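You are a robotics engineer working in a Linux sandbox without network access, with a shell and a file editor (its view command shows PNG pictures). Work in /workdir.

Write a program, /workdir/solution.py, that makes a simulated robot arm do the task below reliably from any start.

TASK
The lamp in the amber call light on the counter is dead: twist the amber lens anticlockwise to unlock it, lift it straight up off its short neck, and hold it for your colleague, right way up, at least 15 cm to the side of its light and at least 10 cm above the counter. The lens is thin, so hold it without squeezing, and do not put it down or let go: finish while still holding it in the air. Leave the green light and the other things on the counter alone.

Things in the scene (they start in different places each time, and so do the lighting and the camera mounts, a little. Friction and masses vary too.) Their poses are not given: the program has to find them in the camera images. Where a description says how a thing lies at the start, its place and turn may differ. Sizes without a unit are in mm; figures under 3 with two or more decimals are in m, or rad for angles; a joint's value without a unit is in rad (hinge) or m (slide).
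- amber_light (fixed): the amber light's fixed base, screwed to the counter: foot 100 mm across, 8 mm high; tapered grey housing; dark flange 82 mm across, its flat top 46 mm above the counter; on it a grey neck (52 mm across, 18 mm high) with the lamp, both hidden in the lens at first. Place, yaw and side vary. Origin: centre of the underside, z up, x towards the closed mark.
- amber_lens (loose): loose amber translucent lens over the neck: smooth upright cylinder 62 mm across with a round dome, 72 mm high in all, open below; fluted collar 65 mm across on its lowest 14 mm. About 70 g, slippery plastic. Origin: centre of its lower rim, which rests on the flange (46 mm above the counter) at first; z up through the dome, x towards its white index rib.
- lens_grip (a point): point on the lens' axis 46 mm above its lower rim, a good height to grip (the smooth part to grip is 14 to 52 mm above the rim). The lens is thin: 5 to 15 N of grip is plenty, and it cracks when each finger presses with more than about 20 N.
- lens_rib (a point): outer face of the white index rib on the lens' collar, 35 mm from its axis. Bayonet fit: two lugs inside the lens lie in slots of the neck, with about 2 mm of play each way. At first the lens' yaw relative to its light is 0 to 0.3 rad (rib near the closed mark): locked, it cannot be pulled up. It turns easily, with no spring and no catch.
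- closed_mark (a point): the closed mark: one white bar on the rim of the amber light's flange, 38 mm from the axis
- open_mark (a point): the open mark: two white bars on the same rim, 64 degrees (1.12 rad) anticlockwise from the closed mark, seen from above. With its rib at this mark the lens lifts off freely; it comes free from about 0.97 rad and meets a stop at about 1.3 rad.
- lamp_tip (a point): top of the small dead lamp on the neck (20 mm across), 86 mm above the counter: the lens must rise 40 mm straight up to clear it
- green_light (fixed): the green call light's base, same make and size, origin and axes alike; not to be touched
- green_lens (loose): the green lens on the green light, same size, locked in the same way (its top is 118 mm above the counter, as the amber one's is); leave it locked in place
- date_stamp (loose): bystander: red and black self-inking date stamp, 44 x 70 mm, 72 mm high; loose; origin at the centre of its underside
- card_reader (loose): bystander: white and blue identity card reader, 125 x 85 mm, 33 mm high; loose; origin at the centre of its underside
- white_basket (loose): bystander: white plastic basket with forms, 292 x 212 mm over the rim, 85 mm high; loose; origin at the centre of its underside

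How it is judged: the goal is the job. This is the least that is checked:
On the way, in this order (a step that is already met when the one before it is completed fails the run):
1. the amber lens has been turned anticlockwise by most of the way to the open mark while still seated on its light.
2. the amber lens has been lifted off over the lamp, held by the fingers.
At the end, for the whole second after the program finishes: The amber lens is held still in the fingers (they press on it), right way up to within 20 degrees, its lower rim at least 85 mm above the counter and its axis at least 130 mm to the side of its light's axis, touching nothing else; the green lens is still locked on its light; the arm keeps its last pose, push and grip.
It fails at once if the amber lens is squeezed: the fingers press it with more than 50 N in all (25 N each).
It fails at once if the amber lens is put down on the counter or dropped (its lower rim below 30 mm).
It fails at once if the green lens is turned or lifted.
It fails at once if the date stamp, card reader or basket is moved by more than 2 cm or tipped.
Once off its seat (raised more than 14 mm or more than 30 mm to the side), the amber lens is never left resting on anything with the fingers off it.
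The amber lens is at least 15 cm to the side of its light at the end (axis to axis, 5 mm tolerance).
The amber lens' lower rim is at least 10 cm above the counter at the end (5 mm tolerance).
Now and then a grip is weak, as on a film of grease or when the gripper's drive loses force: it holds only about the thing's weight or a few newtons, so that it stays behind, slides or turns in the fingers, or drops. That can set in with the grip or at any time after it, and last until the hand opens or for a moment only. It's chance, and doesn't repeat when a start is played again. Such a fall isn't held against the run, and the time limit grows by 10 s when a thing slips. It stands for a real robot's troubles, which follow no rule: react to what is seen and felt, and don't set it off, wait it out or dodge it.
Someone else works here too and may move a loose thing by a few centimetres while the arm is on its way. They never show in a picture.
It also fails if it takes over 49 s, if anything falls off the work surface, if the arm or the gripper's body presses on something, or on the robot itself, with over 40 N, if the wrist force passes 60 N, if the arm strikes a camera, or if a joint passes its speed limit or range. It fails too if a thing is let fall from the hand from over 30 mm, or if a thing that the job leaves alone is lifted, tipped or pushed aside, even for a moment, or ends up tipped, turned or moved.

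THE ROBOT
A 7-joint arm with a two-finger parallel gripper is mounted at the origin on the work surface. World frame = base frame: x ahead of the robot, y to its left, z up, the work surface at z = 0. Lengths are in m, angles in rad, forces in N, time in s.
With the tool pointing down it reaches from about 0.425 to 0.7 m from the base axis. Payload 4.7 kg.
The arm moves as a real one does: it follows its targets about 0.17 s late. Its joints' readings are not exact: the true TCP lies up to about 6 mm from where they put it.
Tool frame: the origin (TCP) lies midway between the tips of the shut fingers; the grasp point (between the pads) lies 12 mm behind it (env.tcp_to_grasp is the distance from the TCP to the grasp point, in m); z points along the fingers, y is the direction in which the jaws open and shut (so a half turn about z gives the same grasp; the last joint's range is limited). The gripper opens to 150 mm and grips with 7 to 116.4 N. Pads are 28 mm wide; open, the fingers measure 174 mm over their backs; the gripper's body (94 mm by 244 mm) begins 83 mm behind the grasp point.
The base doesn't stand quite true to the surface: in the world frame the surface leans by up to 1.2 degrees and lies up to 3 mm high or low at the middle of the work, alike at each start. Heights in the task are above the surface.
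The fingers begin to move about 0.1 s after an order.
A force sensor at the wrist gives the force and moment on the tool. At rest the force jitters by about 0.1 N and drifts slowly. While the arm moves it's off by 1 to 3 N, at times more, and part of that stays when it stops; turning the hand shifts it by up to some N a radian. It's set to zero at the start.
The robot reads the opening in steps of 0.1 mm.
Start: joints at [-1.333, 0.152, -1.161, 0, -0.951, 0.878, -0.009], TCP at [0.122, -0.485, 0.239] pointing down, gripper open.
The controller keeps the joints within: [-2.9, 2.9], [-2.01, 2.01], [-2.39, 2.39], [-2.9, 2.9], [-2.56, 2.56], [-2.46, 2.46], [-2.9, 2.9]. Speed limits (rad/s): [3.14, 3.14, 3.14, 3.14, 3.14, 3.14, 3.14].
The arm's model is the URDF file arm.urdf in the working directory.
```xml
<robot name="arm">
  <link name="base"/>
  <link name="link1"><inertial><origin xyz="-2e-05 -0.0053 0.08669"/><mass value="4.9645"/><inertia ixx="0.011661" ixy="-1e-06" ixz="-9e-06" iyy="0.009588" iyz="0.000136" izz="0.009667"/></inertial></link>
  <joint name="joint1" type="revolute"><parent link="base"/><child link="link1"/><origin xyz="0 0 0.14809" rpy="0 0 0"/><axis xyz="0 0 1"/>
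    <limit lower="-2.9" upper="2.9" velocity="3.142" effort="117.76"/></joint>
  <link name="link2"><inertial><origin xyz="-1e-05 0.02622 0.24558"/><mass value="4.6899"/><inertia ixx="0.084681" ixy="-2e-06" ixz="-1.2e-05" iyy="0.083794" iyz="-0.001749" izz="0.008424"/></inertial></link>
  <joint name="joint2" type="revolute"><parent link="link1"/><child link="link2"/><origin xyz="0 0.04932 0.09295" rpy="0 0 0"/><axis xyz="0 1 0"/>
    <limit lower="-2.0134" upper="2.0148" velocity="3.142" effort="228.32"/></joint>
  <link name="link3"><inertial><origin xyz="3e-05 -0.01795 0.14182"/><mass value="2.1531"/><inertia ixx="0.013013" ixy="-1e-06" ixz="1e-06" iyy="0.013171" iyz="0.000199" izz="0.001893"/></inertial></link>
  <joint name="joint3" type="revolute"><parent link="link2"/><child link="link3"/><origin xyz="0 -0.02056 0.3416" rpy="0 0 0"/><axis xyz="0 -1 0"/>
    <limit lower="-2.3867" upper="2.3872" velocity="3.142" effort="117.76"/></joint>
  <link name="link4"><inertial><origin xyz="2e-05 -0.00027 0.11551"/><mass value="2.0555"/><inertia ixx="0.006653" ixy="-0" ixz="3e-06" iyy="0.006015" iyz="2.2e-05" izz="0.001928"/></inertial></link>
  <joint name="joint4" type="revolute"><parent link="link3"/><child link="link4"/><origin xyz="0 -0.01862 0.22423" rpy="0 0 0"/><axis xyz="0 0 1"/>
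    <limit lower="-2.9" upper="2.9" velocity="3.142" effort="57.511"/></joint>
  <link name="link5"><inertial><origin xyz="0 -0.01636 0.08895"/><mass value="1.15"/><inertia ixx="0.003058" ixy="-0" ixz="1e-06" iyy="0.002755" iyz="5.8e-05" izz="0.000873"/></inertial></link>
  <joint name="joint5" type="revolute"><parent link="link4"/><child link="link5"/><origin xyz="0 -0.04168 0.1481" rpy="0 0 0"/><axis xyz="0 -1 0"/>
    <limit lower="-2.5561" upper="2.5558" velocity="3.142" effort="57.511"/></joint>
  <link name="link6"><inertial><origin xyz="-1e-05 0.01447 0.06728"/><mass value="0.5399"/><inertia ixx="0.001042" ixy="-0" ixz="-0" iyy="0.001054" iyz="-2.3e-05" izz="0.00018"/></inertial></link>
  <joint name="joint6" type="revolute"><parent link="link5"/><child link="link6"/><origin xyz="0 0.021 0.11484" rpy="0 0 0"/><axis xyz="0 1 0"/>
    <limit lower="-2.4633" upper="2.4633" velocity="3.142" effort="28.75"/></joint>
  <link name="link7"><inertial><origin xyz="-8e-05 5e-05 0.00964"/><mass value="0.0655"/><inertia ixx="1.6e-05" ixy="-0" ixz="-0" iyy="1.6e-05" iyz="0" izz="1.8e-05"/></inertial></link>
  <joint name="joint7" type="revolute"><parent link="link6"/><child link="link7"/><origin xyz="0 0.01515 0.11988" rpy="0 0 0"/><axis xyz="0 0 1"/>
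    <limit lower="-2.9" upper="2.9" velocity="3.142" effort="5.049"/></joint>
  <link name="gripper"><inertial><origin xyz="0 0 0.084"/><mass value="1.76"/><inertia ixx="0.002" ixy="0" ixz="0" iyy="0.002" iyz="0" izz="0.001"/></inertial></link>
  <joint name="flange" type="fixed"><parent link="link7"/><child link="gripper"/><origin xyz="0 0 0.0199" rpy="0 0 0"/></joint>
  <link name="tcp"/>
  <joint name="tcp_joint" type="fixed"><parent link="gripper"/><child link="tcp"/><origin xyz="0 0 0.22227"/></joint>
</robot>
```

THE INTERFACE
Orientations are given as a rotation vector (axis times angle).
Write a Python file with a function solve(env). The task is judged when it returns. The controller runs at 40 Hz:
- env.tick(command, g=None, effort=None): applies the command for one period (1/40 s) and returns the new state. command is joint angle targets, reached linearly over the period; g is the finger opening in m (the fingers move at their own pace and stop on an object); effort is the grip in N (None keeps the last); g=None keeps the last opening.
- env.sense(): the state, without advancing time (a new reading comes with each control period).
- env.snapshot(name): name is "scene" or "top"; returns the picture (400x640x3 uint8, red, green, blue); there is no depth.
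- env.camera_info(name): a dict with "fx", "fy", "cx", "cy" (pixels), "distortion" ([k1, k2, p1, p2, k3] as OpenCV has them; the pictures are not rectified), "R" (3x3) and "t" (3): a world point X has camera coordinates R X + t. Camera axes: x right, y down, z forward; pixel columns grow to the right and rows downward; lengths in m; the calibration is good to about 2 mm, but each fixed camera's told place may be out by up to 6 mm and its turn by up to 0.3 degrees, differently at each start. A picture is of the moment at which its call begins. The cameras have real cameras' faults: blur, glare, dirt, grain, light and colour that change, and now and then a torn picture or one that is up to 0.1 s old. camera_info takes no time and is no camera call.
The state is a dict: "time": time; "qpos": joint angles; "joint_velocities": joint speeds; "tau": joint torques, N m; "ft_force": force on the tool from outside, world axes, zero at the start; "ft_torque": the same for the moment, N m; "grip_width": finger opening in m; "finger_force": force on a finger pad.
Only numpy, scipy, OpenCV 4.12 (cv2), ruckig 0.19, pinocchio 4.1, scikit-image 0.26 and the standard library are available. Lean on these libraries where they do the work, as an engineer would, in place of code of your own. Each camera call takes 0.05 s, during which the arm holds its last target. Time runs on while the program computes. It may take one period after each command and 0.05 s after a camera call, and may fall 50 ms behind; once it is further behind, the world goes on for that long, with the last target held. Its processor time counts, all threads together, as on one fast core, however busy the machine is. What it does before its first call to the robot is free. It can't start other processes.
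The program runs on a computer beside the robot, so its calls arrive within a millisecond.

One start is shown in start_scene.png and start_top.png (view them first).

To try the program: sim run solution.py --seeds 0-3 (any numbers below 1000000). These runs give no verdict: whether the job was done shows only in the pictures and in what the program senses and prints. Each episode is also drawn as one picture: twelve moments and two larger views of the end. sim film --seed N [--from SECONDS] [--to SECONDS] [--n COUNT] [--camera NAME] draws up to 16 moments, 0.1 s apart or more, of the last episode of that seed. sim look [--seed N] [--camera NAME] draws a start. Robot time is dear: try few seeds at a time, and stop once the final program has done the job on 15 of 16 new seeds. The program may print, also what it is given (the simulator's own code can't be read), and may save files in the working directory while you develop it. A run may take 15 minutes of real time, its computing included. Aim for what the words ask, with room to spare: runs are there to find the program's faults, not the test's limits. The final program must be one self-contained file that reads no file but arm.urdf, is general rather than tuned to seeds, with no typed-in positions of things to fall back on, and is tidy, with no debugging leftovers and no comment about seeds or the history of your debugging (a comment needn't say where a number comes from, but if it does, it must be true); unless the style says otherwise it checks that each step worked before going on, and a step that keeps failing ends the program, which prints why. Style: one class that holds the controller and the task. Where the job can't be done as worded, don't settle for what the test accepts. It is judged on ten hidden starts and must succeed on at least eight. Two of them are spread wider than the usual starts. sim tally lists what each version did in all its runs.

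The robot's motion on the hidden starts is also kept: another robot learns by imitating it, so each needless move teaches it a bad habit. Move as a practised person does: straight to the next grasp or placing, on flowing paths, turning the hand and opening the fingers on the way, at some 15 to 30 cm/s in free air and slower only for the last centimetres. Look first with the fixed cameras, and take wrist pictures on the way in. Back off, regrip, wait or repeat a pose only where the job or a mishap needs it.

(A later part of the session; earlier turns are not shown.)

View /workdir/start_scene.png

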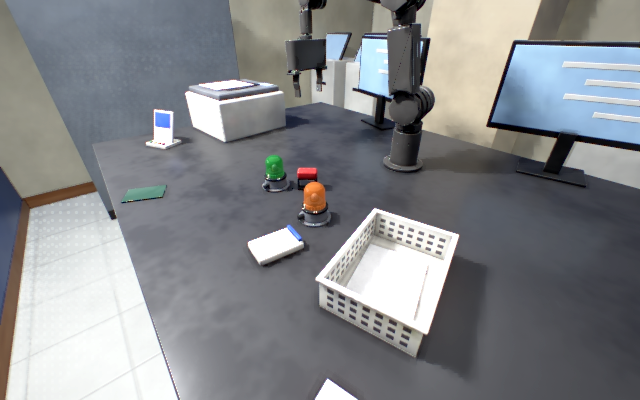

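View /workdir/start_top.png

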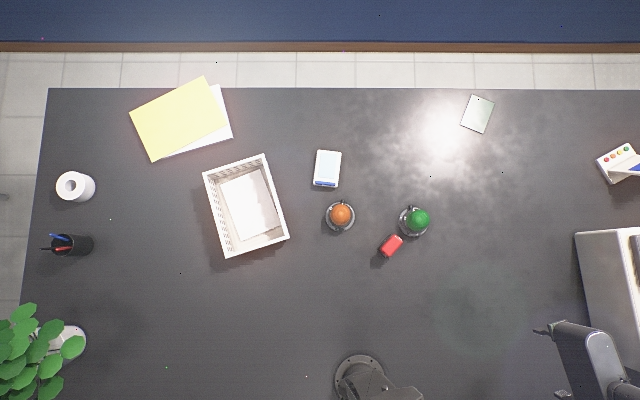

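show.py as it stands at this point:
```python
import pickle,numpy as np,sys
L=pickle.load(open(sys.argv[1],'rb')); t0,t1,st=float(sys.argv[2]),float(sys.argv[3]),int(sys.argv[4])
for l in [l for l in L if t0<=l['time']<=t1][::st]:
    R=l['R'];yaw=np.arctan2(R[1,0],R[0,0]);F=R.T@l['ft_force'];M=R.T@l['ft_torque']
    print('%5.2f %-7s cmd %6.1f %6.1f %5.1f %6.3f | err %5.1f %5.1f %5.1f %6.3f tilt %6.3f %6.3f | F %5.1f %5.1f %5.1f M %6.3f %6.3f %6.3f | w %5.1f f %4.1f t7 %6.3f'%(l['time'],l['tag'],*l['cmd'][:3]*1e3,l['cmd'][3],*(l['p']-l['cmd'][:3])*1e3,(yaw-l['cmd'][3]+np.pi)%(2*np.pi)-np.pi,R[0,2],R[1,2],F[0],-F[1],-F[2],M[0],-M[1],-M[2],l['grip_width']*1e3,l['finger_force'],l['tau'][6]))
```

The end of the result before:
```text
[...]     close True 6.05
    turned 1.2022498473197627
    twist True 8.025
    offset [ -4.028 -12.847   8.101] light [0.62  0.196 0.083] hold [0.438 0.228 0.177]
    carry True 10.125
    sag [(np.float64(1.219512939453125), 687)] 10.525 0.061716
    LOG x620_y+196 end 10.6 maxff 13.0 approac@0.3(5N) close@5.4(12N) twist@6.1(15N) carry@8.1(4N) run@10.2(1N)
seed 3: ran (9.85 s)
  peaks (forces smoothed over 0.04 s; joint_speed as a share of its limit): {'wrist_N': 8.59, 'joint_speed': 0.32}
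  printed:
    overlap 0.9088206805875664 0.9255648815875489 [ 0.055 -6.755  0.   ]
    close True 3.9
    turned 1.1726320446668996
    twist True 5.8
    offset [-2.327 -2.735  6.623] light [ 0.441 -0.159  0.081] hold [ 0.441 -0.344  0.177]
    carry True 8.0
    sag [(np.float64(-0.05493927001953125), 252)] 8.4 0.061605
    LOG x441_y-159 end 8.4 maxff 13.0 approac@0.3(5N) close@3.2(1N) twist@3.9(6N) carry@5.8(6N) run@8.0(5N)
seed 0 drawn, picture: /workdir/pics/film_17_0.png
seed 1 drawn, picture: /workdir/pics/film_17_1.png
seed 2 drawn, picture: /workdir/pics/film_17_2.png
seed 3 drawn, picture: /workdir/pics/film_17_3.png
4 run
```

```bash
cd /workdir; python3 show.py data/x603_y-154.pkl 3.2 9.3 2; python3 show.py data/x620_y+196.pkl 5.2 9 2
```

View /workdir/pics/film_17_1.png

```text
 3.20 approac cmd  601.1 -157.1 149.3  2.354 | err  -8.5  -8.6   9.0 -0.005 tilt -0.005  0.008 | F  -0.9  -2.3   2.2 M -0.135  0.029  0.009 | w  98.0 f  0.0 t7  0.218
 3.25 approac cmd  602.0 -155.2 142.8  2.355 | err  -7.3  -6.1  13.1 -0.003 tilt -0.007  0.007 | F   0.3  -1.1   1.7 M  0.001 -0.024 -0.013 | w  98.0 f  0.0 t7  0.181
 3.30 approac cmd  602.4 -154.3 135.9  2.356 | err  -4.6  -3.3  18.0 -0.001 tilt -0.005  0.006 | F   1.3  -1.4   2.5 M -0.124 -0.116  0.009 | w  98.0 f  0.0 t7  0.192
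 3.35 approac cmd  602.5 -154.0 128.9  2.356 | err  -0.5  -1.9  22.6  0.001 tilt  0.003  0.003 | F   0.2  -0.2   4.9 M -0.139 -0.037  0.010 | w  98.0 f  0.0 t7  0.175
 3.40 approac cmd  602.5 -154.0 121.9  2.356 | err   2.4  -1.4  24.5  0.001 tilt  0.009  0.000 | F  -2.5  -1.9   5.3 M -0.203  0.165  0.002 | w  98.0 f  0.0 t7  0.185
 3.45 approac cmd  602.5 -154.0 114.9  2.356 | err   1.9  -0.6  24.2  0.001 tilt  0.006  0.000 | F   0.2  -1.0   4.1 M -0.062 -0.000  0.017 | w  98.0 f  0.0 t7  0.146
 3.50 approac cmd  602.5 -154.0 108.1  2.356 | err   1.1  -0.2  23.2  0.001 tilt  0.003  0.001 | F   0.6  -0.5   2.1 M -0.056 -0.020 -0.012 | w  98.0 f  0.0 t7  0.207
 3.55 approac cmd  602.5 -154.0 101.8  2.356 | err   0.8  -0.2  22.1  0.000 tilt  0.002  0.000 | F   0.2  -0.8   2.0 M -0.061  0.018  0.003 | w  98.0 f  0.0 t7  0.232
 3.60 approac cmd  602.5 -154.0  96.4  2.356 | err   0.7  -0.4  20.4 -0.000 tilt  0.001  0.000 | F  -0.7  -0.4   1.4 M -0.046  0.030 -0.029 | w  98.0 f  0.0 t7  0.175
 3.65 approac cmd  602.5 -154.0  92.2  2.356 | err   0.5  -0.4  17.7 -0.000 tilt  0.001  0.000 | F  -0.4  -0.7   1.3 M -0.056  0.020  0.003 | w  98.0 f  0.0 t7  0.180
 3.70 approac cmd  602.5 -154.0  89.6  2.356 | err   0.1  -0.3  14.0 -0.000 tilt -0.000  0.000 | F  -0.5  -0.2   1.3 M -0.056  0.008  0.010 | w  98.0 f  0.0 t7  0.206
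 3.75 approac cmd  602.5 -154.0  88.1  2.356 | err  -0.2  -0.3  10.1 -0.001 tilt -0.001  0.001 | F  -1.1  -1.7   1.9 M -0.052  0.026 -0.020 | w  98.0 f  0.0 t7  0.189
 3.80 approac cmd  602.5 -154.0  87.5  2.356 | err  -0.3  -0.2   6.5 -0.001 tilt -0.001  0.001 | F  -0.8  -1.0   2.0 M -0.050  0.024 -0.010 | w  98.0 f  0.0 t7  0.137
 3.85 approac cmd  602.5 -154.0  87.4  2.356 | err  -0.3  -0.2   3.8 -0.001 tilt -0.001  0.000 | F  -0.2  -1.1   1.7 M -0.036  0.005 -0.001 | w  98.0 f  0.0 t7  0.202
 3.90 approac cmd  602.5 -154.0  87.4  2.356 | err  -0.2  -0.3   2.1 -0.001 tilt -0.001  0.000 | F   0.1  -0.3   2.4 M -0.048  0.016 -0.009 | w  98.0 f  0.0 t7  0.146
 3.95 approac cmd  602.5 -154.0  87.4  2.356 | err  -0.0  -0.4   1.3 -0.001 tilt -0.000  0.000 | F  -0.3  -0.3   2.2 M -0.052  0.008  0.006 | w  98.0 f  0.0 t7  0.178
 4.00 close   cmd  602.5 -154.0  87.4  2.356 | err   0.1  -0.4   0.9 -0.001 tilt  0.001 -0.000 | F  -0.2  -0.7   2.8 M -0.073  0.027  0.004 | w  98.0 f  0.0 t7  0.126
 4.05 close   cmd  602.5 -154.0  87.4  2.356 | err   0.2  -0.5   0.7 -0.001 tilt  0.001 -0.000 | F  -0.1  -0.6   2.9 M -0.042  0.013 -0.005 | w  98.0 f  0.0 t7  0.181
 4.10 close   cmd  602.5 -154.0  87.4  2.356 | err   0.2  -0.5   0.6 -0.001 tilt  0.001 -0.000 | F  -0.1  -0.4   2.7 M -0.050  0.026 -0.007 | w  97.2 f  0.0 t7  0.130
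 4.15 close   cmd  602.6 -154.0  87.4  2.356 | err   0.2  -0.3   0.5 -0.000 tilt  0.001 -0.000 | F  -0.5  -0.7   3.0 M -0.042  0.016 -0.009 | w  94.4 f  0.0 t7  0.176
 4.20 close   cmd  602.6 -154.1  87.4  2.356 | err   0.2  -0.0   0.4 -0.000 tilt  0.001 -0.000 | F  -0.3  -0.6   2.9 M -0.058  0.019 -0.009 | w  90.7 f  0.0 t7  0.172
 4.25 close   cmd  602.6 -154.1  87.4  2.356 | err   0.1   0.0   0.3  0.000 tilt  0.001 -0.000 | F  -0.4  -0.5   2.8 M -0.056  0.020  0.007 | w  86.9 f  0.0 t7  0.212
 4.30 close   cmd  602.6 -154.1  87.4  2.356 | err   0.1   0.1   0.2  0.000 tilt  0.000 -0.000 | F  -0.1  -0.5   3.0 M -0.062  0.029 -0.012 | w  82.9 f  0.0 t7  0.177
 4.35 close   cmd  602.7 -154.1  87.4  2.356 | err   0.1   0.1   0.2  0.000 tilt  0.000 -0.000 | F   0.0  -0.6   3.2 M -0.062  0.024 -0.007 | w  78.9 f  0.0 t7  0.219
 4.40 close   cmd  602.7 -154.0  87.4  2.356 | err   0.0   0.1   0.1  0.000 tilt  0.000 -0.000 | F  -0.3   0.2   3.1 M  0.027  0.023  0.001 | w  74.9 f  0.0 t7  0.198
 4.45 close   cmd  602.7 -154.0  87.4  2.356 | err  -0.2  -0.2   0.1 -0.001 tilt -0.000 -0.001 | F  -1.2   1.3   4.5 M  0.626  0.250 -0.010 | w  70.9 f  1.9 t7  0.165
 4.50 close   cmd  602.6 -154.2  87.4  2.356 | err  -2.0  -0.9   0.1 -0.003 tilt -0.005 -0.001 | F  -1.0   1.3   4.3 M  0.373  0.172 -0.004 | w  66.9 f  0.7 t7  0.107
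 4.55 close   cmd  602.2 -154.4  87.4  2.356 | err  -3.6  -1.7   0.1 -0.005 tilt -0.010  0.000 | F   0.2   1.0   3.7 M  0.352 -0.004 -0.003 | w  62.9 f  0.6 t7  0.013
 4.60 close   cmd  601.7 -154.7  87.4  2.356 | err  -2.8  -2.9   0.0 -0.007 tilt -0.008  0.001 | F  -2.0   0.9   4.4 M  0.030  0.070 -0.003 | w  62.0 f 13.0 t7 -0.116
 4.65 close   cmd  601.3 -155.2  87.4  2.356 | err  -2.3  -3.8   0.0 -0.008 tilt -0.006  0.001 | F  -0.9   0.5   4.6 M  0.013 -0.104 -0.000 | w  62.0 f 13.0 t7 -0.134
 4.70 twist   cmd  601.0 -155.7  87.6  2.359 | err  -2.1  -3.8  -0.2 -0.010 tilt -0.006  0.001 | F   2.0  -0.5   8.1 M -0.347 -0.536  0.018 | w  62.0 f 13.0 t7 -0.148
 4.75 twist   cmd  600.7 -156.3  88.2  2.371 | err  -1.8  -3.2  -0.9 -0.022 tilt -0.006  0.001 | F   1.1   1.1  10.3 M  0.319 -0.194 -0.013 | w  62.0 f 13.0 t7 -0.225
 4.80 twist   cmd  600.4 -156.7  89.2  2.394 | err  -1.5  -2.8  -1.9 -0.045 tilt -0.006  0.001 | F   1.8  -0.1  11.5 M -0.002 -0.384 -0.033 | w  62.0 f 13.0 t7 -0.218
 4.85 twist   cmd  600.1 -157.1  90.3  2.426 | err  -1.2  -2.3  -3.0 -0.075 tilt -0.006  0.001 | F   1.2   0.3  11.4 M  0.118 -0.317 -0.087 | w  62.0 f 13.0 t7 -0.269
 4.90 twist   cmd  600.0 -157.5  91.4  2.469 | err  -1.1  -2.0  -4.1 -0.102 tilt -0.006  0.001 | F   2.1   0.4  11.8 M  0.072 -0.426 -0.101 | w  62.0 f 13.0 t7 -0.354
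 4.95 twist   cmd  599.7 -157.7  92.5  2.519 | err  -0.9  -1.7  -5.2 -0.129 tilt -0.006  0.001 | F   2.2   1.1  11.8 M  0.137 -0.518 -0.090 | w  62.0 f 13.0 t7 -0.319
 5.00 twist   cmd  599.4 -158.0  93.7  2.569 | err  -0.7  -1.4  -6.4 -0.147 tilt -0.006  0.001 | F   3.0   1.3  13.0 M  0.233 -0.651 -0.109 | w  62.0 f 13.0 t7 -0.352
 5.05 twist   cmd  599.0 -158.2  94.9  2.619 | err  -0.5  -1.2  -7.6 -0.157 tilt -0.006  0.001 | F   3.5   1.0   9.7 M  0.302 -0.634 -0.100 | w  62.0 f 13.0 t7 -0.275
 5.10 twist   cmd  598.6 -158.4  95.6  2.669 | err  -0.4  -1.1  -8.2 -0.163 tilt -0.007  0.001 | F   1.9   0.8   6.3 M  0.592 -0.421 -0.090 | w  62.0 f 13.0 t7 -0.244
 5.15 twist   cmd  598.5 -158.5  95.9  2.719 | err  -0.7  -1.2  -8.4 -0.166 tilt -0.007  0.001 | F   0.5   0.8   4.0 M  0.278 -0.224 -0.048 | w  62.0 f 13.0 t7 -0.227
 5.20 twist   cmd  598.4 -158.7  95.9  2.769 | err  -0.9  -1.2  -8.2 -0.168 tilt -0.008  0.001 | F   0.5   0.2   2.1 M  0.158 -0.114 -0.048 | w  62.0 f 13.0 t7 -0.200
 5.25 twist   cmd  598.2 -158.9  95.9  2.819 | err  -1.1  -1.0  -7.9 -0.169 tilt -0.008  0.001 | F   0.8  -0.4   0.5 M  0.217 -0.170 -0.032 | w  62.0 f 13.0 t7 -0.195
 5.30 twist   cmd  598.1 -159.0  95.8  2.869 | err  -1.2  -1.2  -7.6 -0.170 tilt -0.008  0.001 | F   0.2   1.7   2.2 M  0.401 -0.114 -0.045 | w  62.0 f 13.0 t7 -0.276
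 5.35 twist   cmd  597.9 -159.2  95.8  2.919 | err  -1.3  -1.3  -7.4 -0.170 tilt -0.009  0.001 | F   0.2   2.7   2.0 M  0.528 -0.231 -0.052 | w  62.0 f 13.0 t7 -0.224
 5.40 twist   cmd  597.6 -159.5  95.8  2.969 | err  -1.4  -1.4  -7.2 -0.170 tilt -0.009  0.001 | F   0.9   2.3   1.1 M  0.562 -0.304 -0.035 | w  62.0 f 13.1 t7 -0.205
 5.45 twist   cmd  597.3 -159.8  95.7  3.019 | err  -1.4  -1.7  -7.0 -0.171 tilt -0.009  0.000 | F   0.6   1.5   1.3 M  0.526 -0.333 -0.050 | w  62.0 f 13.1 t7 -0.263
 5.50 twist   cmd  597.1 -160.1  95.7  3.069 | err  -1.3  -2.0  -6.7 -0.171 tilt -0.009 -0.001 | F   0.9   2.1   1.8 M  0.506 -0.335 -0.034 | w  62.0 f 13.1 t7 -0.260
 5.55 twist   cmd  596.9 -160.5  95.7  3.119 | err  -1.1  -2.2  -6.4 -0.171 tilt -0.009 -0.001 | F  -0.0   1.5   2.3 M  0.505 -0.329 -0.055 | w  62.0 f 13.1 t7 -0.252
 5.60 twist   cmd  596.7 -160.8  95.7 -3.114 | err  -1.0  -2.3  -6.1 -0.171 tilt -0.009 -0.002 | F   1.0   0.6   1.2 M  0.481 -0.305 -0.037 | w  62.0 f 13.0 t7 -0.232
 5.65 twist   cmd  596.5 -161.2  95.7 -3.064 | err  -1.0  -2.5  -5.9 -0.171 tilt -0.008 -0.002 | F   0.4   1.0   0.9 M  0.449 -0.407 -0.057 | w  62.0 f 13.1 t7 -0.249
 5.70 twist   cmd  596.4 -161.5  95.7 -3.014 | err  -1.0  -2.6  -5.7 -0.171 tilt -0.009 -0.003 | F   1.4   1.5   0.7 M  0.447 -0.412 -0.036 | w  62.0 f 13.1 t7 -0.215
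 5.75 twist   cmd  596.2 -162.0  95.6 -2.970 | err  -1.0  -2.7  -5.6 -0.165 tilt -0.009 -0.003 | F   0.9  -0.4   0.8 M  0.448 -0.423 -0.065 | w  62.0 f 13.1 t7 -0.209
 5.80 twist   cmd  596.0 -162.4  95.6 -2.933 | err  -0.9  -2.9  -5.4 -0.153 tilt -0.008 -0.004 | F   0.9   1.0   1.5 M  0.423 -0.411 -0.053 | w  62.0 f 13.1 t7 -0.221
 5.85 twist   cmd  595.9 -162.8  95.6 -2.904 | err  -0.8  -2.9  -5.2 -0.135 tilt -0.008 -0.004 | F   0.9   1.0   2.0 M  0.415 -0.358 -0.044 | w  62.0 f 13.1 t7 -0.217
 5.90 twist   cmd  595.7 -163.3  95.6 -2.879 | err  -0.8  -2.9  -5.2 -0.118 tilt -0.008 -0.004 | F   0.8   0.7   1.8 M  0.475 -0.199 -0.030 | w  62.0 f 13.0 t7 -0.202
 5.95 twist   cmd  595.6 -163.7  95.6 -2.854 | err  -0.5  -2.9  -5.2 -0.107 tilt -0.007 -0.004 | F   0.6   0.5   1.3 M  0.344 -0.136 -0.043 | w  62.0 f 13.0 t7 -0.206
 6.00 twist   cmd  595.5 -164.1  95.6 -2.829 | err  -0.6  -2.9  -5.2 -0.100 tilt -0.007 -0.004 | F   1.4   1.5   2.3 M  0.370 -0.181 -0.019 | w  62.0 f 13.0 t7 -0.177
 6.05 twist   cmd  595.5 -164.6  95.6 -2.804 | err  -0.6  -2.8  -5.2 -0.096 tilt -0.007 -0.004 | F  -0.4   1.2   2.5 M  0.330 -0.147 -0.020 | w  62.0 f 13.0 t7 -0.189
 6.10 twist   cmd  595.4 -165.0  95.6 -2.779 | err  -0.6  -2.7  -5.2 -0.093 tilt -0.007 -0.004 | F   0.1   0.2   2.1 M  0.325 -0.126 -0.045 | w  62.0 f 13.0 t7 -0.185
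 6.15 twist   cmd  595.3 -165.4  95.6 -2.754 | err  -0.5  -2.6  -5.2 -0.092 tilt -0.006 -0.004 | F  -0.2   0.4   1.9 M  0.324 -0.158 -0.020 | w  62.0 f 13.0 t7 -0.221
 6.20 twist   cmd  595.2 -165.8  95.6 -2.729 | err  -0.3  -2.5  -5.2 -0.091 tilt -0.006 -0.003 | F   0.2  -0.2   2.3 M  0.315 -0.173 -0.053 | w  62.0 f 13.0 t7 -0.224
 6.25 twist   cmd  595.2 -166.2  95.6 -2.704 | err  -0.2  -2.4  -5.3 -0.091 tilt -0.005 -0.003 | F  -0.2  -0.1   2.6 M  0.331 -0.186 -0.047 | w  62.0 f 13.0 t7 -0.227
 6.30 twist   cmd  595.1 -166.5  95.6 -2.679 | err  -0.2  -2.3  -5.3 -0.091 tilt -0.005 -0.003 | F  -0.0   0.7   1.7 M  0.297 -0.240 -0.065 | w  62.0 f 13.1 t7 -0.230
 6.35 twist   cmd  595.1 -166.9  95.6 -2.654 | err  -0.4  -2.4  -5.2 -0.091 tilt -0.005 -0.003 | F   1.2   0.7   1.7 M  0.344 -0.351 -0.083 | w  62.0 f 13.1 t7 -0.262
 6.40 twist   cmd  595.0 -167.2  95.6 -2.629 | err  -0.5  -2.7  -5.2 -0.091 tilt -0.006 -0.003 | F   0.5   0.2   2.7 M  0.368 -0.390 -0.077 | w  62.0 f 13.1 t7 -0.236
 6.45 twist   cmd  595.0 -167.7  95.6 -2.604 | err  -0.4  -2.6  -5.3 -0.094 tilt -0.005 -0.003 | F   0.0   0.8   1.6 M  0.277 -0.167 -0.480 | w  62.0 f 13.2 t7 -0.725
 6.50 twist   cmd  594.9 -168.0  95.6 -2.655 | err   0.5  -1.9  -5.2 -0.021 tilt -0.002 -0.002 | F   0.1   1.1   2.2 M  0.347 -0.210 -0.676 | w  62.2 f 13.3 t7 -0.970
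 6.55 twist   cmd  595.0 -168.3  95.6 -2.705 | err   0.9  -1.6  -5.2  0.044 tilt -0.001 -0.001 | F  -1.0  -0.6   3.1 M  0.116 -0.061 -0.773 | w  62.2 f 13.5 t7 -1.069
 6.60 twist   cmd  595.2 -168.5  95.6 -2.756 | err   0.7  -1.4  -5.2  0.093 tilt -0.001 -0.001 | F  -0.8  -0.8   2.5 M -0.026 -0.064 -0.552 | w  62.2 f 13.3 t7 -0.220
 6.65 twist   cmd  595.3 -168.7  95.6 -2.807 | err   0.3  -1.2  -5.2  0.124 tilt -0.002 -0.001 | F   0.1  -0.1   2.0 M  0.079 -0.135 -0.028 | w  62.2 f 12.9 t7  0.225
 6.70 twist   cmd  595.3 -168.9  95.6 -2.858 | err   0.4  -1.0  -5.1  0.140 tilt -0.001 -0.000 | F   0.8   0.4   2.5 M  0.023  0.033 -0.014 | w  62.2 f 12.8 t7  0.181
 6.75 carry   cmd  595.3 -168.9  95.7 -2.858 | err   0.5  -1.1  -5.2  0.099 tilt -0.001 -0.001 | F  -1.2  -0.3   2.3 M  0.015  0.040 -0.016 | w  62.2 f 12.8 t7  0.182
 6.80 carry   cmd  595.3 -168.9  96.1 -2.858 | err   0.5  -1.2  -5.6  0.058 tilt -0.001 -0.001 | F  -0.6  -1.1   0.7 M  0.012  0.036 -0.034 | w  62.2 f 12.8 t7  0.155
 6.85 carry   cmd  595.3 -168.9  97.3 -2.858 | err   0.5  -1.4  -6.8  0.032 tilt -0.001 -0.001 | F  -0.9  -0.9   1.5 M  0.014  0.042 -0.020 | w  62.2 f 12.9 t7  0.185
 6.90 carry   cmd  595.3 -168.9  99.6 -2.858 | err   0.5  -1.4  -9.1  0.016 tilt -0.001 -0.001 | F  -0.8  -0.4   1.6 M  0.027  0.058 -0.030 | w  62.2 f 12.9 t7  0.203
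 6.95 carry   cmd  595.3 -168.9 103.1 -2.858 | err   0.5  -1.4 -12.7  0.007 tilt -0.000 -0.001 | F  -1.3  -0.3   0.9 M  0.084  0.147 -0.021 | w  62.2 f 12.9 t7  0.136
 7.00 carry   cmd  595.3 -168.9 107.5 -2.858 | err  -1.0  -0.9 -16.4  0.003 tilt -0.004  0.000 | F  -1.0  -0.0   0.6 M  0.044  0.096 -0.033 | w  62.2 f 12.9 t7  0.176
 7.05 carry   cmd  595.3 -168.9 112.4 -2.858 | err  -1.4  -0.8 -19.0  0.000 tilt -0.005  0.001 | F  -3.2   0.8  -0.8 M  0.253  0.451 -0.049 | w  62.2 f 12.7 t7  0.152
 7.10 carry   cmd  595.3 -168.9 117.4 -2.858 | err  -1.5  -0.8 -19.6 -0.001 tilt -0.005  0.000 | F  -1.1  -0.4   0.9 M  0.214  0.300 -0.022 | w  62.2 f 12.7 t7  0.175
 7.15 carry   cmd  595.3 -168.9 122.4 -2.858 | err  -1.3  -0.8 -19.0 -0.001 tilt -0.004  0.000 | F  -1.3  -1.7   1.9 M  0.076  0.152 -0.015 | w  62.2 f 12.8 t7  0.145
 7.20 carry   cmd  595.3 -168.9 127.4 -2.858 | err  -1.3  -0.8 -18.2 -0.002 tilt -0.003  0.000 | F   0.0  -1.1   1.5 M  0.025  0.021  0.011 | w  62.2 f 12.9 t7  0.181
 7.25 carry   cmd  595.3 -168.9 132.4 -2.858 | err  -1.1  -0.9 -17.5 -0.002 tilt -0.003 -0.000 | F  -0.5  -0.4   1.6 M  0.005  0.033 -0.010 | w  62.2 f 12.9 t7  0.194
 7.30 carry   cmd  595.3 -168.9 137.4 -2.858 | err  -0.8  -1.0 -17.0 -0.002 tilt -0.002 -0.000 | F  -0.3   0.5   1.3 M  0.011  0.046 -0.012 | w  62.2 f 12.9 t7  0.207
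 7.35 carry   cmd  595.3 -168.9 142.4 -2.858 | err  -0.5  -1.1 -16.6 -0.002 tilt -0.001 -0.001 | F   0.5  -0.1   2.3 M  0.013  0.054  0.004 | w  62.2 f 12.9 t7  0.209
 7.40 carry   cmd  595.3 -168.9 147.3 -2.858 | err  -0.4  -1.1 -16.2 -0.002 tilt -0.001 -0.001 | F  -0.5   0.1   2.0 M  0.018  0.060 -0.019 | w  62.2 f 12.9 t7  0.172
 7.45 carry   cmd  595.1 -169.2 151.9 -2.858 | err  -0.2  -0.8 -15.6 -0.002 tilt -0.000 -0.001 | F  -1.2  -0.4   2.9 M  0.026  0.031 -0.019 | w  62.2 f 12.9 t7  0.102
 7.50 carry   cmd  594.6 -170.0 155.8 -2.858 | err   0.4  -0.0 -14.4 -0.002 tilt -0.000 -0.001 | F  -0.7  -0.1   3.0 M -0.002  0.049 -0.021 | w  62.2 f 12.9 t7  0.073
 7.55 carry   cmd  593.4 -171.7 158.7 -2.858 | err   1.6   1.7 -12.4 -0.002 tilt  0.000 -0.001 | F  -0.2   0.1   2.2 M  0.012  0.061 -0.024 | w  62.2 f 12.9 t7 -0.044
 7.60 carry   cmd  591.5 -174.7 160.5 -2.858 | err   3.5   4.7  -9.7 -0.002 tilt  0.001 -0.001 | F  -0.9  -0.5   2.1 M  0.015  0.074 -0.005 | w  62.2 f 12.9 t7 -0.193
 7.65 carry   cmd  588.6 -179.0 161.6 -2.858 | err   6.1   8.9  -7.0  0.001 tilt  0.001 -0.001 | F  -0.6   0.3   2.8 M  0.015  0.082 -0.009 | w  62.2 f 12.9 t7 -0.160
< truncated lines 91-107 >
....4   1.0 -0.000 tilt  0.002 -0.001 | F  -0.9  -0.4   1.8 M  0.036 -0.021 -0.018 | w  62.2 f 12.9 t7 -0.171
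 8.55 carry   cmd  485.4 -294.2 176.8 -2.858 | err  10.8   6.9   1.0 -0.004 tilt  0.002 -0.001 | F  -0.4  -1.3   2.2 M  0.021 -0.018 -0.024 | w  62.2 f 12.9 t7 -0.173
 8.60 carry   cmd  484.2 -295.2 176.9 -2.858 | err   6.0   1.9   0.9 -0.009 tilt  0.001 -0.001 | F   0.3  -1.7   1.3 M  0.036 -0.034 -0.005 | w  62.2 f 12.9 t7 -0.147
 8.65 carry   cmd  483.7 -295.6 177.0 -2.858 | err   1.1  -3.4   0.7 -0.011 tilt -0.004 -0.008 | F   5.6   4.2   1.2 M  0.586 -0.646  0.000 | w  62.2 f 12.9 t7 -0.195
 8.70 carry   cmd  483.6 -295.7 177.0 -2.858 | err   0.4  -2.6   0.8 -0.009 tilt -0.001 -0.003 | F   0.6   0.4   1.8 M  0.088 -0.111 -0.013 | w  62.2 f 12.9 t7 -0.182
 8.75 run     cmd  483.6 -295.7 177.0 -2.858 | err   0.7  -0.8   0.6 -0.005 tilt  0.001  0.000 | F  -2.0  -1.3   2.1 M -0.087  0.134 -0.021 | w  62.2 f 12.9 t7 -0.194
 8.80 run     cmd  483.6 -295.7 177.0 -2.858 | err   0.6  -0.1   0.4 -0.002 tilt  0.001  0.000 | F   0.1  -0.0   1.6 M  0.069 -0.043 -0.010 | w  62.2 f 12.9 t7 -0.195
 8.85 run     cmd  483.6 -295.7 177.0 -2.858 | err   0.7   0.6   0.3  0.000 tilt  0.000  0.000 | F   0.2   0.5   2.0 M  0.110 -0.065  0.009 | w  62.2 f 12.9 t7 -0.202
 8.90 run     cmd  483.6 -295.7 177.0 -2.858 | err   1.0   1.2   0.2  0.002 tilt  0.000  0.000 | F  -0.1  -0.0   1.9 M  0.057  0.002 -0.012 | w  62.2 f 12.9 t7 -0.190
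 8.95 run     cmd  483.6 -295.7 177.0 -2.858 | err   1.2   1.7   0.1  0.003 tilt  0.000  0.001 | F  -0.7  -0.6   1.7 M  0.017  0.034 -0.025 | w  62.2 f 12.9 t7 -0.177
 9.00 run     cmd  483.6 -295.7 177.0 -2.858 | err   1.4   2.2   0.1  0.004 tilt  0.000  0.001 | F  -0.9  -0.5   1.9 M -0.015  0.066 -0.010 | w  62.2 f 12.9 t7 -0.159
 9.05 run     cmd  483.6 -295.7 177.0 -2.858 | err   1.6   2.6   0.0  0.005 tilt  0.000  0.001 | F  -1.1  -0.4   1.7 M  0.003  0.061 -0.015 | w  62.2 f 12.9 t7 -0.189
 9.10 run     cmd  483.6 -295.7 177.0 -2.858 | err   1.8   2.9   0.0  0.006 tilt  0.000  0.001 | F  -0.6  -0.3   1.9 M  0.016  0.024  0.003 | w  62.2 f 12.9 t7 -0.176
 5.20 approac cmd  619.9  196.1  88.6  2.635 | err  -0.1  -0.5   5.5 -0.001 tilt -0.001 -0.000 | F  -0.5  -0.2   1.1 M -0.045  0.028  0.014 | w  98.0 f  0.0 t7  0.151
 5.25 approac cmd  619.9  196.1  88.5  2.635 | err  -0.1  -0.6   3.1 -0.001 tilt -0.001 -0.000 | F  -0.5  -0.4   2.3 M -0.034  0.040  0.011 | w  98.0 f  0.0 t7  0.194
 5.30 approac cmd  619.9  196.1  88.5  2.635 | err   0.1  -0.5   1.8 -0.001 tilt -0.001 -0.000 | F  -0.2  -0.3   2.0 M -0.030  0.034  0.005 | w  98.0 f  0.0 t7  0.151
 5.35 approac cmd  619.9  196.1  88.5  2.635 | err   0.3  -0.5   1.1 -0.001 tilt  0.000  0.000 | F  -0.3  -0.2   2.8 M -0.050  0.037  0.003 | w  98.0 f  0.0 t7  0.174
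 5.40 close   cmd  619.9  196.1  88.5  2.635 | err   0.4  -0.5   0.8 -0.001 tilt  0.001  0.000 | F  -0.1  -0.2   3.0 M -0.046  0.027 -0.001 | w  98.0 f  0.0 t7  0.194
 5.45 close   cmd  619.9  196.1  88.5  2.635 | err   0.5  -0.4   0.7 -0.001 tilt  0.001  0.000 | F  -0.6  -0.0   3.0 M -0.069  0.045  0.000 | w  98.0 f  0.0 t7  0.123
 5.50 close   cmd  619.9  196.1  88.5  2.635 | err   0.4  -0.4   0.6 -0.001 tilt  0.001  0.000 | F  -0.1   0.2   3.0 M -0.044  0.045  0.022 | w  95.9 f  0.0 t7  0.193
 5.55 close   cmd  619.9  196.1  88.5  2.635 | err   0.3  -0.2   0.5 -0.001 tilt  0.001  0.000 | F  -0.3   0.1   3.0 M -0.049  0.040  0.013 | w  92.6 f  0.0 t7  0.130
 5.60 close   cmd  620.0  196.1  88.5  2.635 | err   0.2  -0.1   0.4 -0.000 tilt  0.001  0.000 | F  -0.2  -0.3   3.1 M -0.051  0.032  0.013 | w  88.8 f  0.0 t7  0.208
 5.65 close   cmd  620.0  196.1  88.5  2.635 | err   0.1   0.0   0.3 -0.000 tilt  0.001  0.000 | F  -0.2  -0.3   2.8 M -0.050  0.029  0.015 | w  84.9 f  0.0 t7  0.150
 5.70 close   cmd  620.0  196.1  88.5  2.635 | err   0.1   0.0   0.2 -0.000 tilt  0.000  0.000 | F  -0.5  -0.1   3.3 M -0.035  0.041  0.005 | w  80.9 f  0.0 t7  0.135
 5.75 close   cmd  620.0  196.1  88.5  2.635 | err   0.0  -0.0   0.2 -0.000 tilt  0.000  0.000 | F  -0.6   0.6   3.1 M  0.014  0.041  0.013 | w  76.9 f  0.0 t7  0.123
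 5.80 close   cmd  620.0  196.1  88.5  2.635 | err   0.0  -0.0   0.1 -0.000 tilt  0.000 -0.000 | F  -1.0  -0.9   3.8 M  0.300  0.066  0.021 | w  72.9 f  1.6 t7  0.103
 5.85 close   cmd  619.9  196.0  88.5  2.635 | err  -2.1  -1.3   0.1  0.002 tilt -0.006 -0.003 | F  -0.6   1.7   3.2 M  0.082  0.073  0.013 | w  68.9 f  0.0 t7  0.144
 5.90 close   cmd  619.5  195.7  88.5  2.635 | err  -2.9  -2.5  -0.0  0.001 tilt -0.010 -0.004 | F   0.8   4.9   4.9 M  0.940 -0.175  0.006 | w  64.9 f  1.7 t7  0.123
 5.95 close   cmd  618.7  194.9  88.6  2.635 | err  -1.1  -3.7  -0.1 -0.010 tilt -0.009 -0.006 | F  -0.3   2.3   4.0 M  0.708 -0.269  0.002 | w  61.9 f  7.0 t7  0.014
 6.00 close   cmd  618.4  194.4  88.8  2.635 | err  -0.7  -4.5  -0.3 -0.007 tilt -0.010 -0.004 | F   1.8   2.9   8.6 M  0.268 -0.708 -0.012 | w  61.8 f 13.0 t7 -0.075
 6.05 close   cmd  618.0  193.9  89.6  2.635 | err  -0.3  -4.5  -1.1 -0.009 tilt -0.010 -0.003 | F   4.6   0.1  13.9 M -0.044 -1.051 -0.005 | w  61.8 f 13.0 t7 -0.130
 6.10 twist   cmd  617.7  193.3  91.0  2.642 | err  -0.0  -3.8  -2.6 -0.017 tilt -0.010 -0.004 | F   0.2   2.5  16.4 M  0.702  0.038 -0.012 | w  61.8 f 13.0 t7 -0.210
 6.15 twist   cmd  617.6  192.7  92.5  2.660 | err   0.0  -3.3  -4.1 -0.034 tilt -0.010 -0.003 | F   2.0  -0.2  14.8 M  0.065 -0.477 -0.007 | w  61.8 f 13.0 t7 -0.190
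 6.20 twist   cmd  617.6  192.3  94.0  2.687 | err   0.0  -2.8  -5.5 -0.061 tilt -0.009 -0.003 | F  -0.3   0.0  11.0 M  0.229 -0.007 -0.016 | w  61.8 f 12.9 t7 -0.162
 6.25 twist   cmd  617.6  191.9  94.8  2.725 | err  -0.1  -2.4  -6.3 -0.088 tilt -0.009 -0.003 | F  -0.5   0.5   7.2 M  0.084  0.008 -0.038 | w  61.8 f 12.9 t7 -0.216
 6.30 twist   cmd  617.6  191.5  95.1  2.772 | err  -0.2  -2.1  -6.6 -0.116 tilt -0.009 -0.003 | F  -1.1  -0.1   4.2 M  0.037 -0.007 -0.019 | w  61.8 f 12.9 t7 -0.169
 6.35 twist   cmd  617.6  191.2  95.1  2.822 | err  -0.2  -1.8  -6.5 -0.138 tilt -0.009 -0.003 | F   0.4  -1.0   2.7 M -0.025  0.024 -0.020 | w  61.8 f 13.0 t7 -0.196
 6.40 twist   cmd  617.5  190.9  95.1  2.872 | err  -0.0  -1.5  -6.3 -0.152 tilt -0.008 -0.003 | F  -0.1   0.4   1.8 M -0.055 -0.004 -0.011 | w  61.8 f 13.0 t7 -0.224
 6.45 twist   cmd  617.5  190.7  95.1  2.922 | err  -0.1  -1.3  -6.1 -0.160 tilt -0.008 -0.003 | F  -0.6  -0.4   2.9 M -0.059  0.027  0.007 | w  61.8 f 13.0 t7 -0.170
 6.50 twist   cmd  617.5  190.5  95.1  2.972 | err   0.0  -1.3  -5.8 -0.165 tilt -0.008 -0.003 | F  -0.6   0.3   2.4 M -0.081 -0.026 -0.012 | w  61.8 f 13.0 t7 -0.198
 6.55 twist   cmd  617.5  190.3  95.1  3.022 | err  -0.1  -1.4  -5.7 -0.167 tilt -0.008 -0.003 | F  -0.8  -0.2   1.9 M -0.049 -0.075 -0.019 | w  61.8 f 13.0 t7 -0.210
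 6.60 twist   cmd  617.5  190.1  95.1  3.072 | err  -0.1  -1.4  -5.5 -0.169 tilt -0.008 -0.003 | F   0.4   1.0   1.8 M -0.064 -0.108  0.010 | w  61.8 f 13.0 t7 -0.175
 6.65 twist   cmd  617.5  189.9  95.1  3.122 | err  -0.1  -1.4  -5.4 -0.169 tilt -0.008 -0.003 | F   0.3   0.6   1.0 M -0.060 -0.079 -0.012 | w  61.8 f 13.0 t7 -0.218
 6.70 twist   cmd  617.5  189.7  95.0 -3.111 | err  -0.0  -1.4  -5.2 -0.170 tilt -0.008 -0.003 | F  -0.6  -0.8   1.7 M -0.065 -0.067 -0.014 | w  61.8 f 13.0 t7 -0.249
 6.75 twist   cmd  617.5  189.5  95.0 -3.061 | err  -0.1  -1.4  -5.3 -0.170 tilt -0.008 -0.003 | F  -1.4  -0.6   2.4 M -0.037  0.055  0.008 | w  61.8 f 13.0 t7 -0.236
 6.80 twist   cmd  617.5  189.3  95.0 -3.011 | err  -0.2  -1.5  -5.4 -0.169 tilt -0.008 -0.003 | F  -1.7  -0.7   2.0 M -0.009  0.037  0.002 | w  61.8 f 13.0 t7 -0.190
 6.85 twist   cmd  617.4  189.1  95.0 -2.961 | err  -0.2  -1.5  -5.5 -0.169 tilt -0.008 -0.003 | F  -1.0   0.1   2.8 M -0.024  0.046  0.006 | w  61.8 f 12.9 t7 -0.183
 6.90 twist   cmd  617.4  188.8  95.0 -2.911 | err  -0.1  -1.4  -5.5 -0.168 tilt -0.008 -0.003 | F  -0.0   0.2   2.8 M -0.002  0.052  0.007 | w  61.8 f 13.0 t7 -0.224
 6.95 twist   cmd  617.4  188.6  95.0 -2.861 | err  -0.0  -1.4  -5.5 -0.167 tilt -0.008 -0.003 | F  -0.6   0.0   2.5 M -0.017  0.045  0.003 | w  61.8 f 13.0 t7 -0.182
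 7.00 twist   cmd  617.4  188.4  95.0 -2.811 | err   0.2  -1.4  -5.5 -0.167 tilt -0.007 -0.003 | F  -1.2   0.3   2.3 M -0.036  0.049  0.009 | w  61.8 f 13.0 t7 -0.213
 7.05 twist   cmd  617.4  188.2  95.0 -2.761 | err   0.1  -1.4  -5.5 -0.166 tilt -0.008 -0.003 | F  -0.2  -0.6   2.3 M -0.032  0.017  0.017 | w  61.8 f 13.0 t7 -0.231
 7.10 twist   cmd  617.4  188.0  95.0 -2.713 | err   0.1  -1.4  -5.5 -0.164 tilt -0.008 -0.003 | F  -0.5  -0.3   2.8 M -0.040  0.040  0.018 | w  61.8 f 13.0 t7 -0.195
 7.15 twist   cmd  617.4  187.8  95.0 -2.672 | err   0.1  -1.4  -5.4 -0.154 tilt -0.007 -0.003 | F  -1.3   0.4   3.1 M  0.002  0.054  0.014 | w  61.8 f 13.0 t7 -0.165
 7.20 twist   cmd  617.4  187.6  95.0 -2.639 | err   0.2  -1.4  -5.4 -0.138 tilt -0.007 -0.003 | F  -0.4   0.5   2.4 M  0.022  0.051  0.002 | w  61.8 f 13.0 t7 -0.194
 7.25 twist   cmd  617.5  187.4  95.0 -2.613 | err   0.4  -1.3  -5.4 -0.118 tilt -0.006 -0.002 | F   0.2   0.2   2.7 M -0.010  0.043  0.024 | w  61.8 f 13.0 t7 -0.145
 7.30 twist   cmd  617.6  187.2  95.0 -2.588 | err   0.4  -1.3  -5.4 -0.102 tilt -0.006 -0.002 | F  -0.4   0.4   2.9 M -0.003  0.024  0.007 | w  61.8 f 13.0 t7 -0.176
 7.35 twist   cmd  617.6  187.0  95.0 -2.563 | err   0.3  -1.3  -5.4 -0.093 tilt -0.006 -0.002 | F   0.3  -0.8   2.2 M -0.020  0.024  0.007 | w  61.8 f 13.0 t7 -0.157
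 7.40 twist   cmd  617.7  186.8  95.0 -2.538 | err   0.3  -1.3  -5.4 -0.087 tilt -0.006 -0.002 | F   0.0  -0.2   2.2 M -0.034  0.035 -0.001 | w  61.8 f 13.0 t7 -0.170
 7.45 twist   cmd  617.7  186.6  95.0 -2.513 | err   0.3  -1.3  -5.4 -0.084 tilt -0.006 -0.002 | F  -0.0   0.3   2.3 M -0.002  0.027 -0.013 | w  61.8 f 13.0 t7 -0.168
 7.50 twist   cmd  617.7  186.4  95.0 -2.488 | err   0.3  -1.3  -5.4 -0.082 tilt -0.006 -0.002 | F  -0.4   0.1   2.2 M -0.027  0.038  0.021 | w  61.8 f 13.0 t7 -0.207
 7.55 twist   cmd  617.8  186.2  95.0 -2.463 | err   0.2  -1.3  -5.4 -0.082 tilt -0.007 -0.002 | F  -0.6  -0.3   2.8 M -0.184  0.028 -0.019 | w  61.8 f 13.0 t7 -0.203
 7.60 twist   cmd  617.8  186.0  95.0 -2.438 | err  -0.4  -1.3  -5.5 -0.086 tilt -0.008 -0.003 | F  -0.1  -0.2   2.9 M -0.119 -0.006 -0.020 | w  61.8 f 13.0 t7 -0.170
 7.65 twist   cmd  617.7  185.8  95.0 -2.413 | err  -0.8  -1.4  -5.5 -0.091 tilt -0.010 -0.003 | F   0.3  -0.3   2.7 M -0.193  0.013 -0.035 | w  61.8 f 13.0 t7 -0.255
 7.70 twist   cmd  617.6  185.6  95.0 -2.388 | err  -1.3  -1.5  -5.5 -0.091 tilt -0.011 -0.004 | F  -0.3  -0.9   2.3 M -0.159  0.019 -0.006 | w  61.8 f 13.0 t7 -0.131
 7.75 twist   cmd  617.4  185.4  95.0 -2.363 | err  -1.1  -1.4  -5.5 -0.094 tilt -0.011 -0.004 | F  -0.7  -1.4   1.9 M -0.367  0.218 -0.426 | w  61.8 f 13.0 t7 -0.646
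 7.80 twist   cmd  617.3  185.3  95.0 -2.376 | err  -0.9  -1.4  -5.5 -0.058 tilt -0.011 -0.004 | F  -0.1  -1.4   3.3 M -0.302  0.112 -0.659 | w  61.8 f 13.0 t7 -0.965
 7.85 twist   cmd  617.1  185.1  95.0 -2.427 | err  -1.1  -1.5  -5.4  0.014 tilt -0.012 -0.004 | F   0.7  -1.4   2.6 M -0.415  0.180 -0.695 | w  61.7 f 13.0 t7 -0.958
 7.90 twist   cmd  616.9  184.8  95.0 -2.478 | err  -1.0  -1.4  -5.4  0.071 tilt -0.011 -0.003 | F  -0.3  -1.7   1.1 M -0.443  0.300 -0.700 | w  61.7 f 13.0 t7 -0.659
 7.95 twist   cmd  616.8  184.6  94.9 -2.529 | err  -0.9  -1.3  -5.1  0.112 tilt -0.010 -0.003 | F  -0.0  -1.0   0.2 M -0.202  0.152 -0.175 | w  61.7 f 13.0 t7  0.042
 8.00 twist   cmd  616.6  184.4  94.8 -2.581 | err  -0.9  -1.1  -4.5  0.135 tilt -0.010 -0.003 | F   0.0  -0.4   2.8 M -0.092 -0.009  0.006 | w  61.7 f 13.0 t7  0.215
 8.05 carry   cmd  616.6  184.4  94.8 -2.606 | err  -0.5  -1.0  -3.9  0.121 tilt -0.008 -0.003 | F  -0.4  -0.2   3.4 M  0.023  0.038  0.000 | w  61.7 f 13.0 t7  0.186
 8.10 carry   cmd  616.6  184.4  95.0 -2.606 | err   0.1  -1.0  -4.0  0.078 tilt -0.006 -0.002 | F  -0.7   0.8   4.1 M -0.017  0.064 -0.021 | w  61.7 f 13.0 t7  0.191
 8.15 carry   cmd  616.6  184.4  95.8 -2.606 | err   0.1  -0.9  -4.8  0.044 tilt -0.005 -0.002 | F  -0.1  -0.4   2.7 M -0.313  0.079  0.000 | w  61.7 f 13.0 t7  0.200
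 8.20 carry   cmd  616.6  184.4  97.5 -2.606 | err   0.1  -0.8  -6.5  0.023 tilt -0.005 -0.002 | F  -0.4   0.1   2.3 M -0.040  0.082 -0.026 | w  61.7 f 13.0 t7  0.193
 8.25 carry   cmd  616.6  184.4 100.4 -2.606 | err   0.1  -0.7  -9.2  0.011 tilt -0.005 -0.002 | F  -0.5  -0.6   1.9 M -0.087  0.059 -0.007 | w  61.7 f 13.0 t7  0.122
 8.30 carry   cmd  616.6  184.4 104.4 -2.606 | err  -0.2  -0.8 -12.6  0.005 tilt -0.004 -0.002 | F  -0.4  -0.8   1.9 M -0.116  0.082 -0.010 | w  61.7 f 13.0 t7  0.169
 8.35 carry   cmd  616.6  184.4 109.1 -2.606 | err  -0.2  -0.8 -16.1  0.002 tilt -0.003 -0.001 | F  -0.6  -0.4   2.1 M -0.073  0.073  0.004 | w  61.7 f 13.0 t7  0.190
 8.40 carry   cmd  616.6  184.4 114.0 -2.606 | err  -0.6  -0.9 -19.4 -0.000 tilt -0.003 -0.001 | F  -1.6   0.2   0.8 M -0.098  0.203 -0.009 | w  61.7 f 13.0 t7  0.174
 8.45 carry   cmd  616.6  184.4 119.0 -2.606 | err  -1.7  -1.0 -20.9 -0.001 tilt -0.006 -0.002 | F  -0.6   0.3   0.0 M -0.271  0.138 -0.001 | w  61.7 f 13.0 t7  0.154
 8.50 carry   cmd  616.6  184.4 124.0 -2.606 | err  -1.7  -0.8 -20.4 -0.001 tilt -0.005 -0.002 | F   0.2   1.0   1.2 M  0.003  0.018  0.015 | w  61.7 f 13.0 t7  0.189
 8.55 carry   cmd  616.6  184.4 129.0 -2.606 | err  -1.0  -0.6 -19.1 -0.001 tilt -0.003 -0.001 | F  -1.3   0.0   1.8 M  0.013  0.059 -0.004 | w  61.7 f 13.0 t7  0.166
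 8.60 carry   cmd  616.6  184.4 134.0 -2.606 | err  -0.2  -0.5 -17.9 -0.001 tilt -0.001 -0.001 | F  -1.2   0.7   1.7 M  0.026  0.072 -0.015 | w  61.7 f 13.0 t7  0.197
 8.65 carry   cmd  616.6  184.4 139.0 -2.606 | err   0.1  -0.5 -17.1 -0.001 tilt  0.000 -0.001 | F  -0.5   0.8   2.4 M  0.040  0.062  0.003 | w  61.7 f 13.0 t7  0.166
 8.70 carry   cmd  616.6  184.4 144.0 -2.606 | err   0.2  -0.5 -16.6 -0.001 tilt  0.000 -0.000 | F  -0.6   0.7   2.1 M  0.043  0.034 -0.009 | w  61.7 f 13.0 t7  0.185
 8.75 carry   cmd  616.4  184.4 148.8 -2.606 | err   0.3  -0.5 -16.2 -0.001 tilt  0.000 -0.000 | F  -1.0   0.6   1.4 M  0.024  0.043  0.001 | w  61.7 f 13.0 t7  0.120
 8.80 carry   cmd  615.9  184.6 153.1 -2.606 | err   0.9  -0.7 -15.3 -0.001 tilt  0.000 -0.000 | F  -0.4   0.5   3.0 M  0.007  0.047 -0.013 | w  61.7 f 13.0 t7  0.114
 8.85 carry   cmd  614.5  185.2 156.5 -2.606 | err   2.3  -1.3 -13.7 -0.001 tilt  0.001 -0.000 | F   0.1   0.1   2.8 M  0.018  0.062  0.001 | w  61.7 f 13.0 t7  0.105
 8.90 carry   cmd  611.9  186.3 158.9 -2.606 | err   4.8  -2.4 -11.2 -0.001 tilt  0.001 -0.000 | F  -1.0   0.1   2.8 M  0.010  0.088  0.006 | w  61.7 f 13.0 t7  0.215
 8.95 carry   cmd  607.8  187.9 160.3 -2.606 | err   8.3  -4.2  -8.4 -0.002 tilt  0.002 -0.000 | F  -0.2   0.0   2.4 M  0.039  0.103  0.008 | w  61.7 f 13.0 t7  0.194
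 9.00 carry   cmd  602.2  190.1 161.1 -2.606 | err  12.6  -6.8  -6.0 -0.004 tilt  0.002  0.000 | F  -0.3  -0.1   2.7 M  0.048  0.124  0.000 | w  61.7 f 13.0 t7  0.190
```

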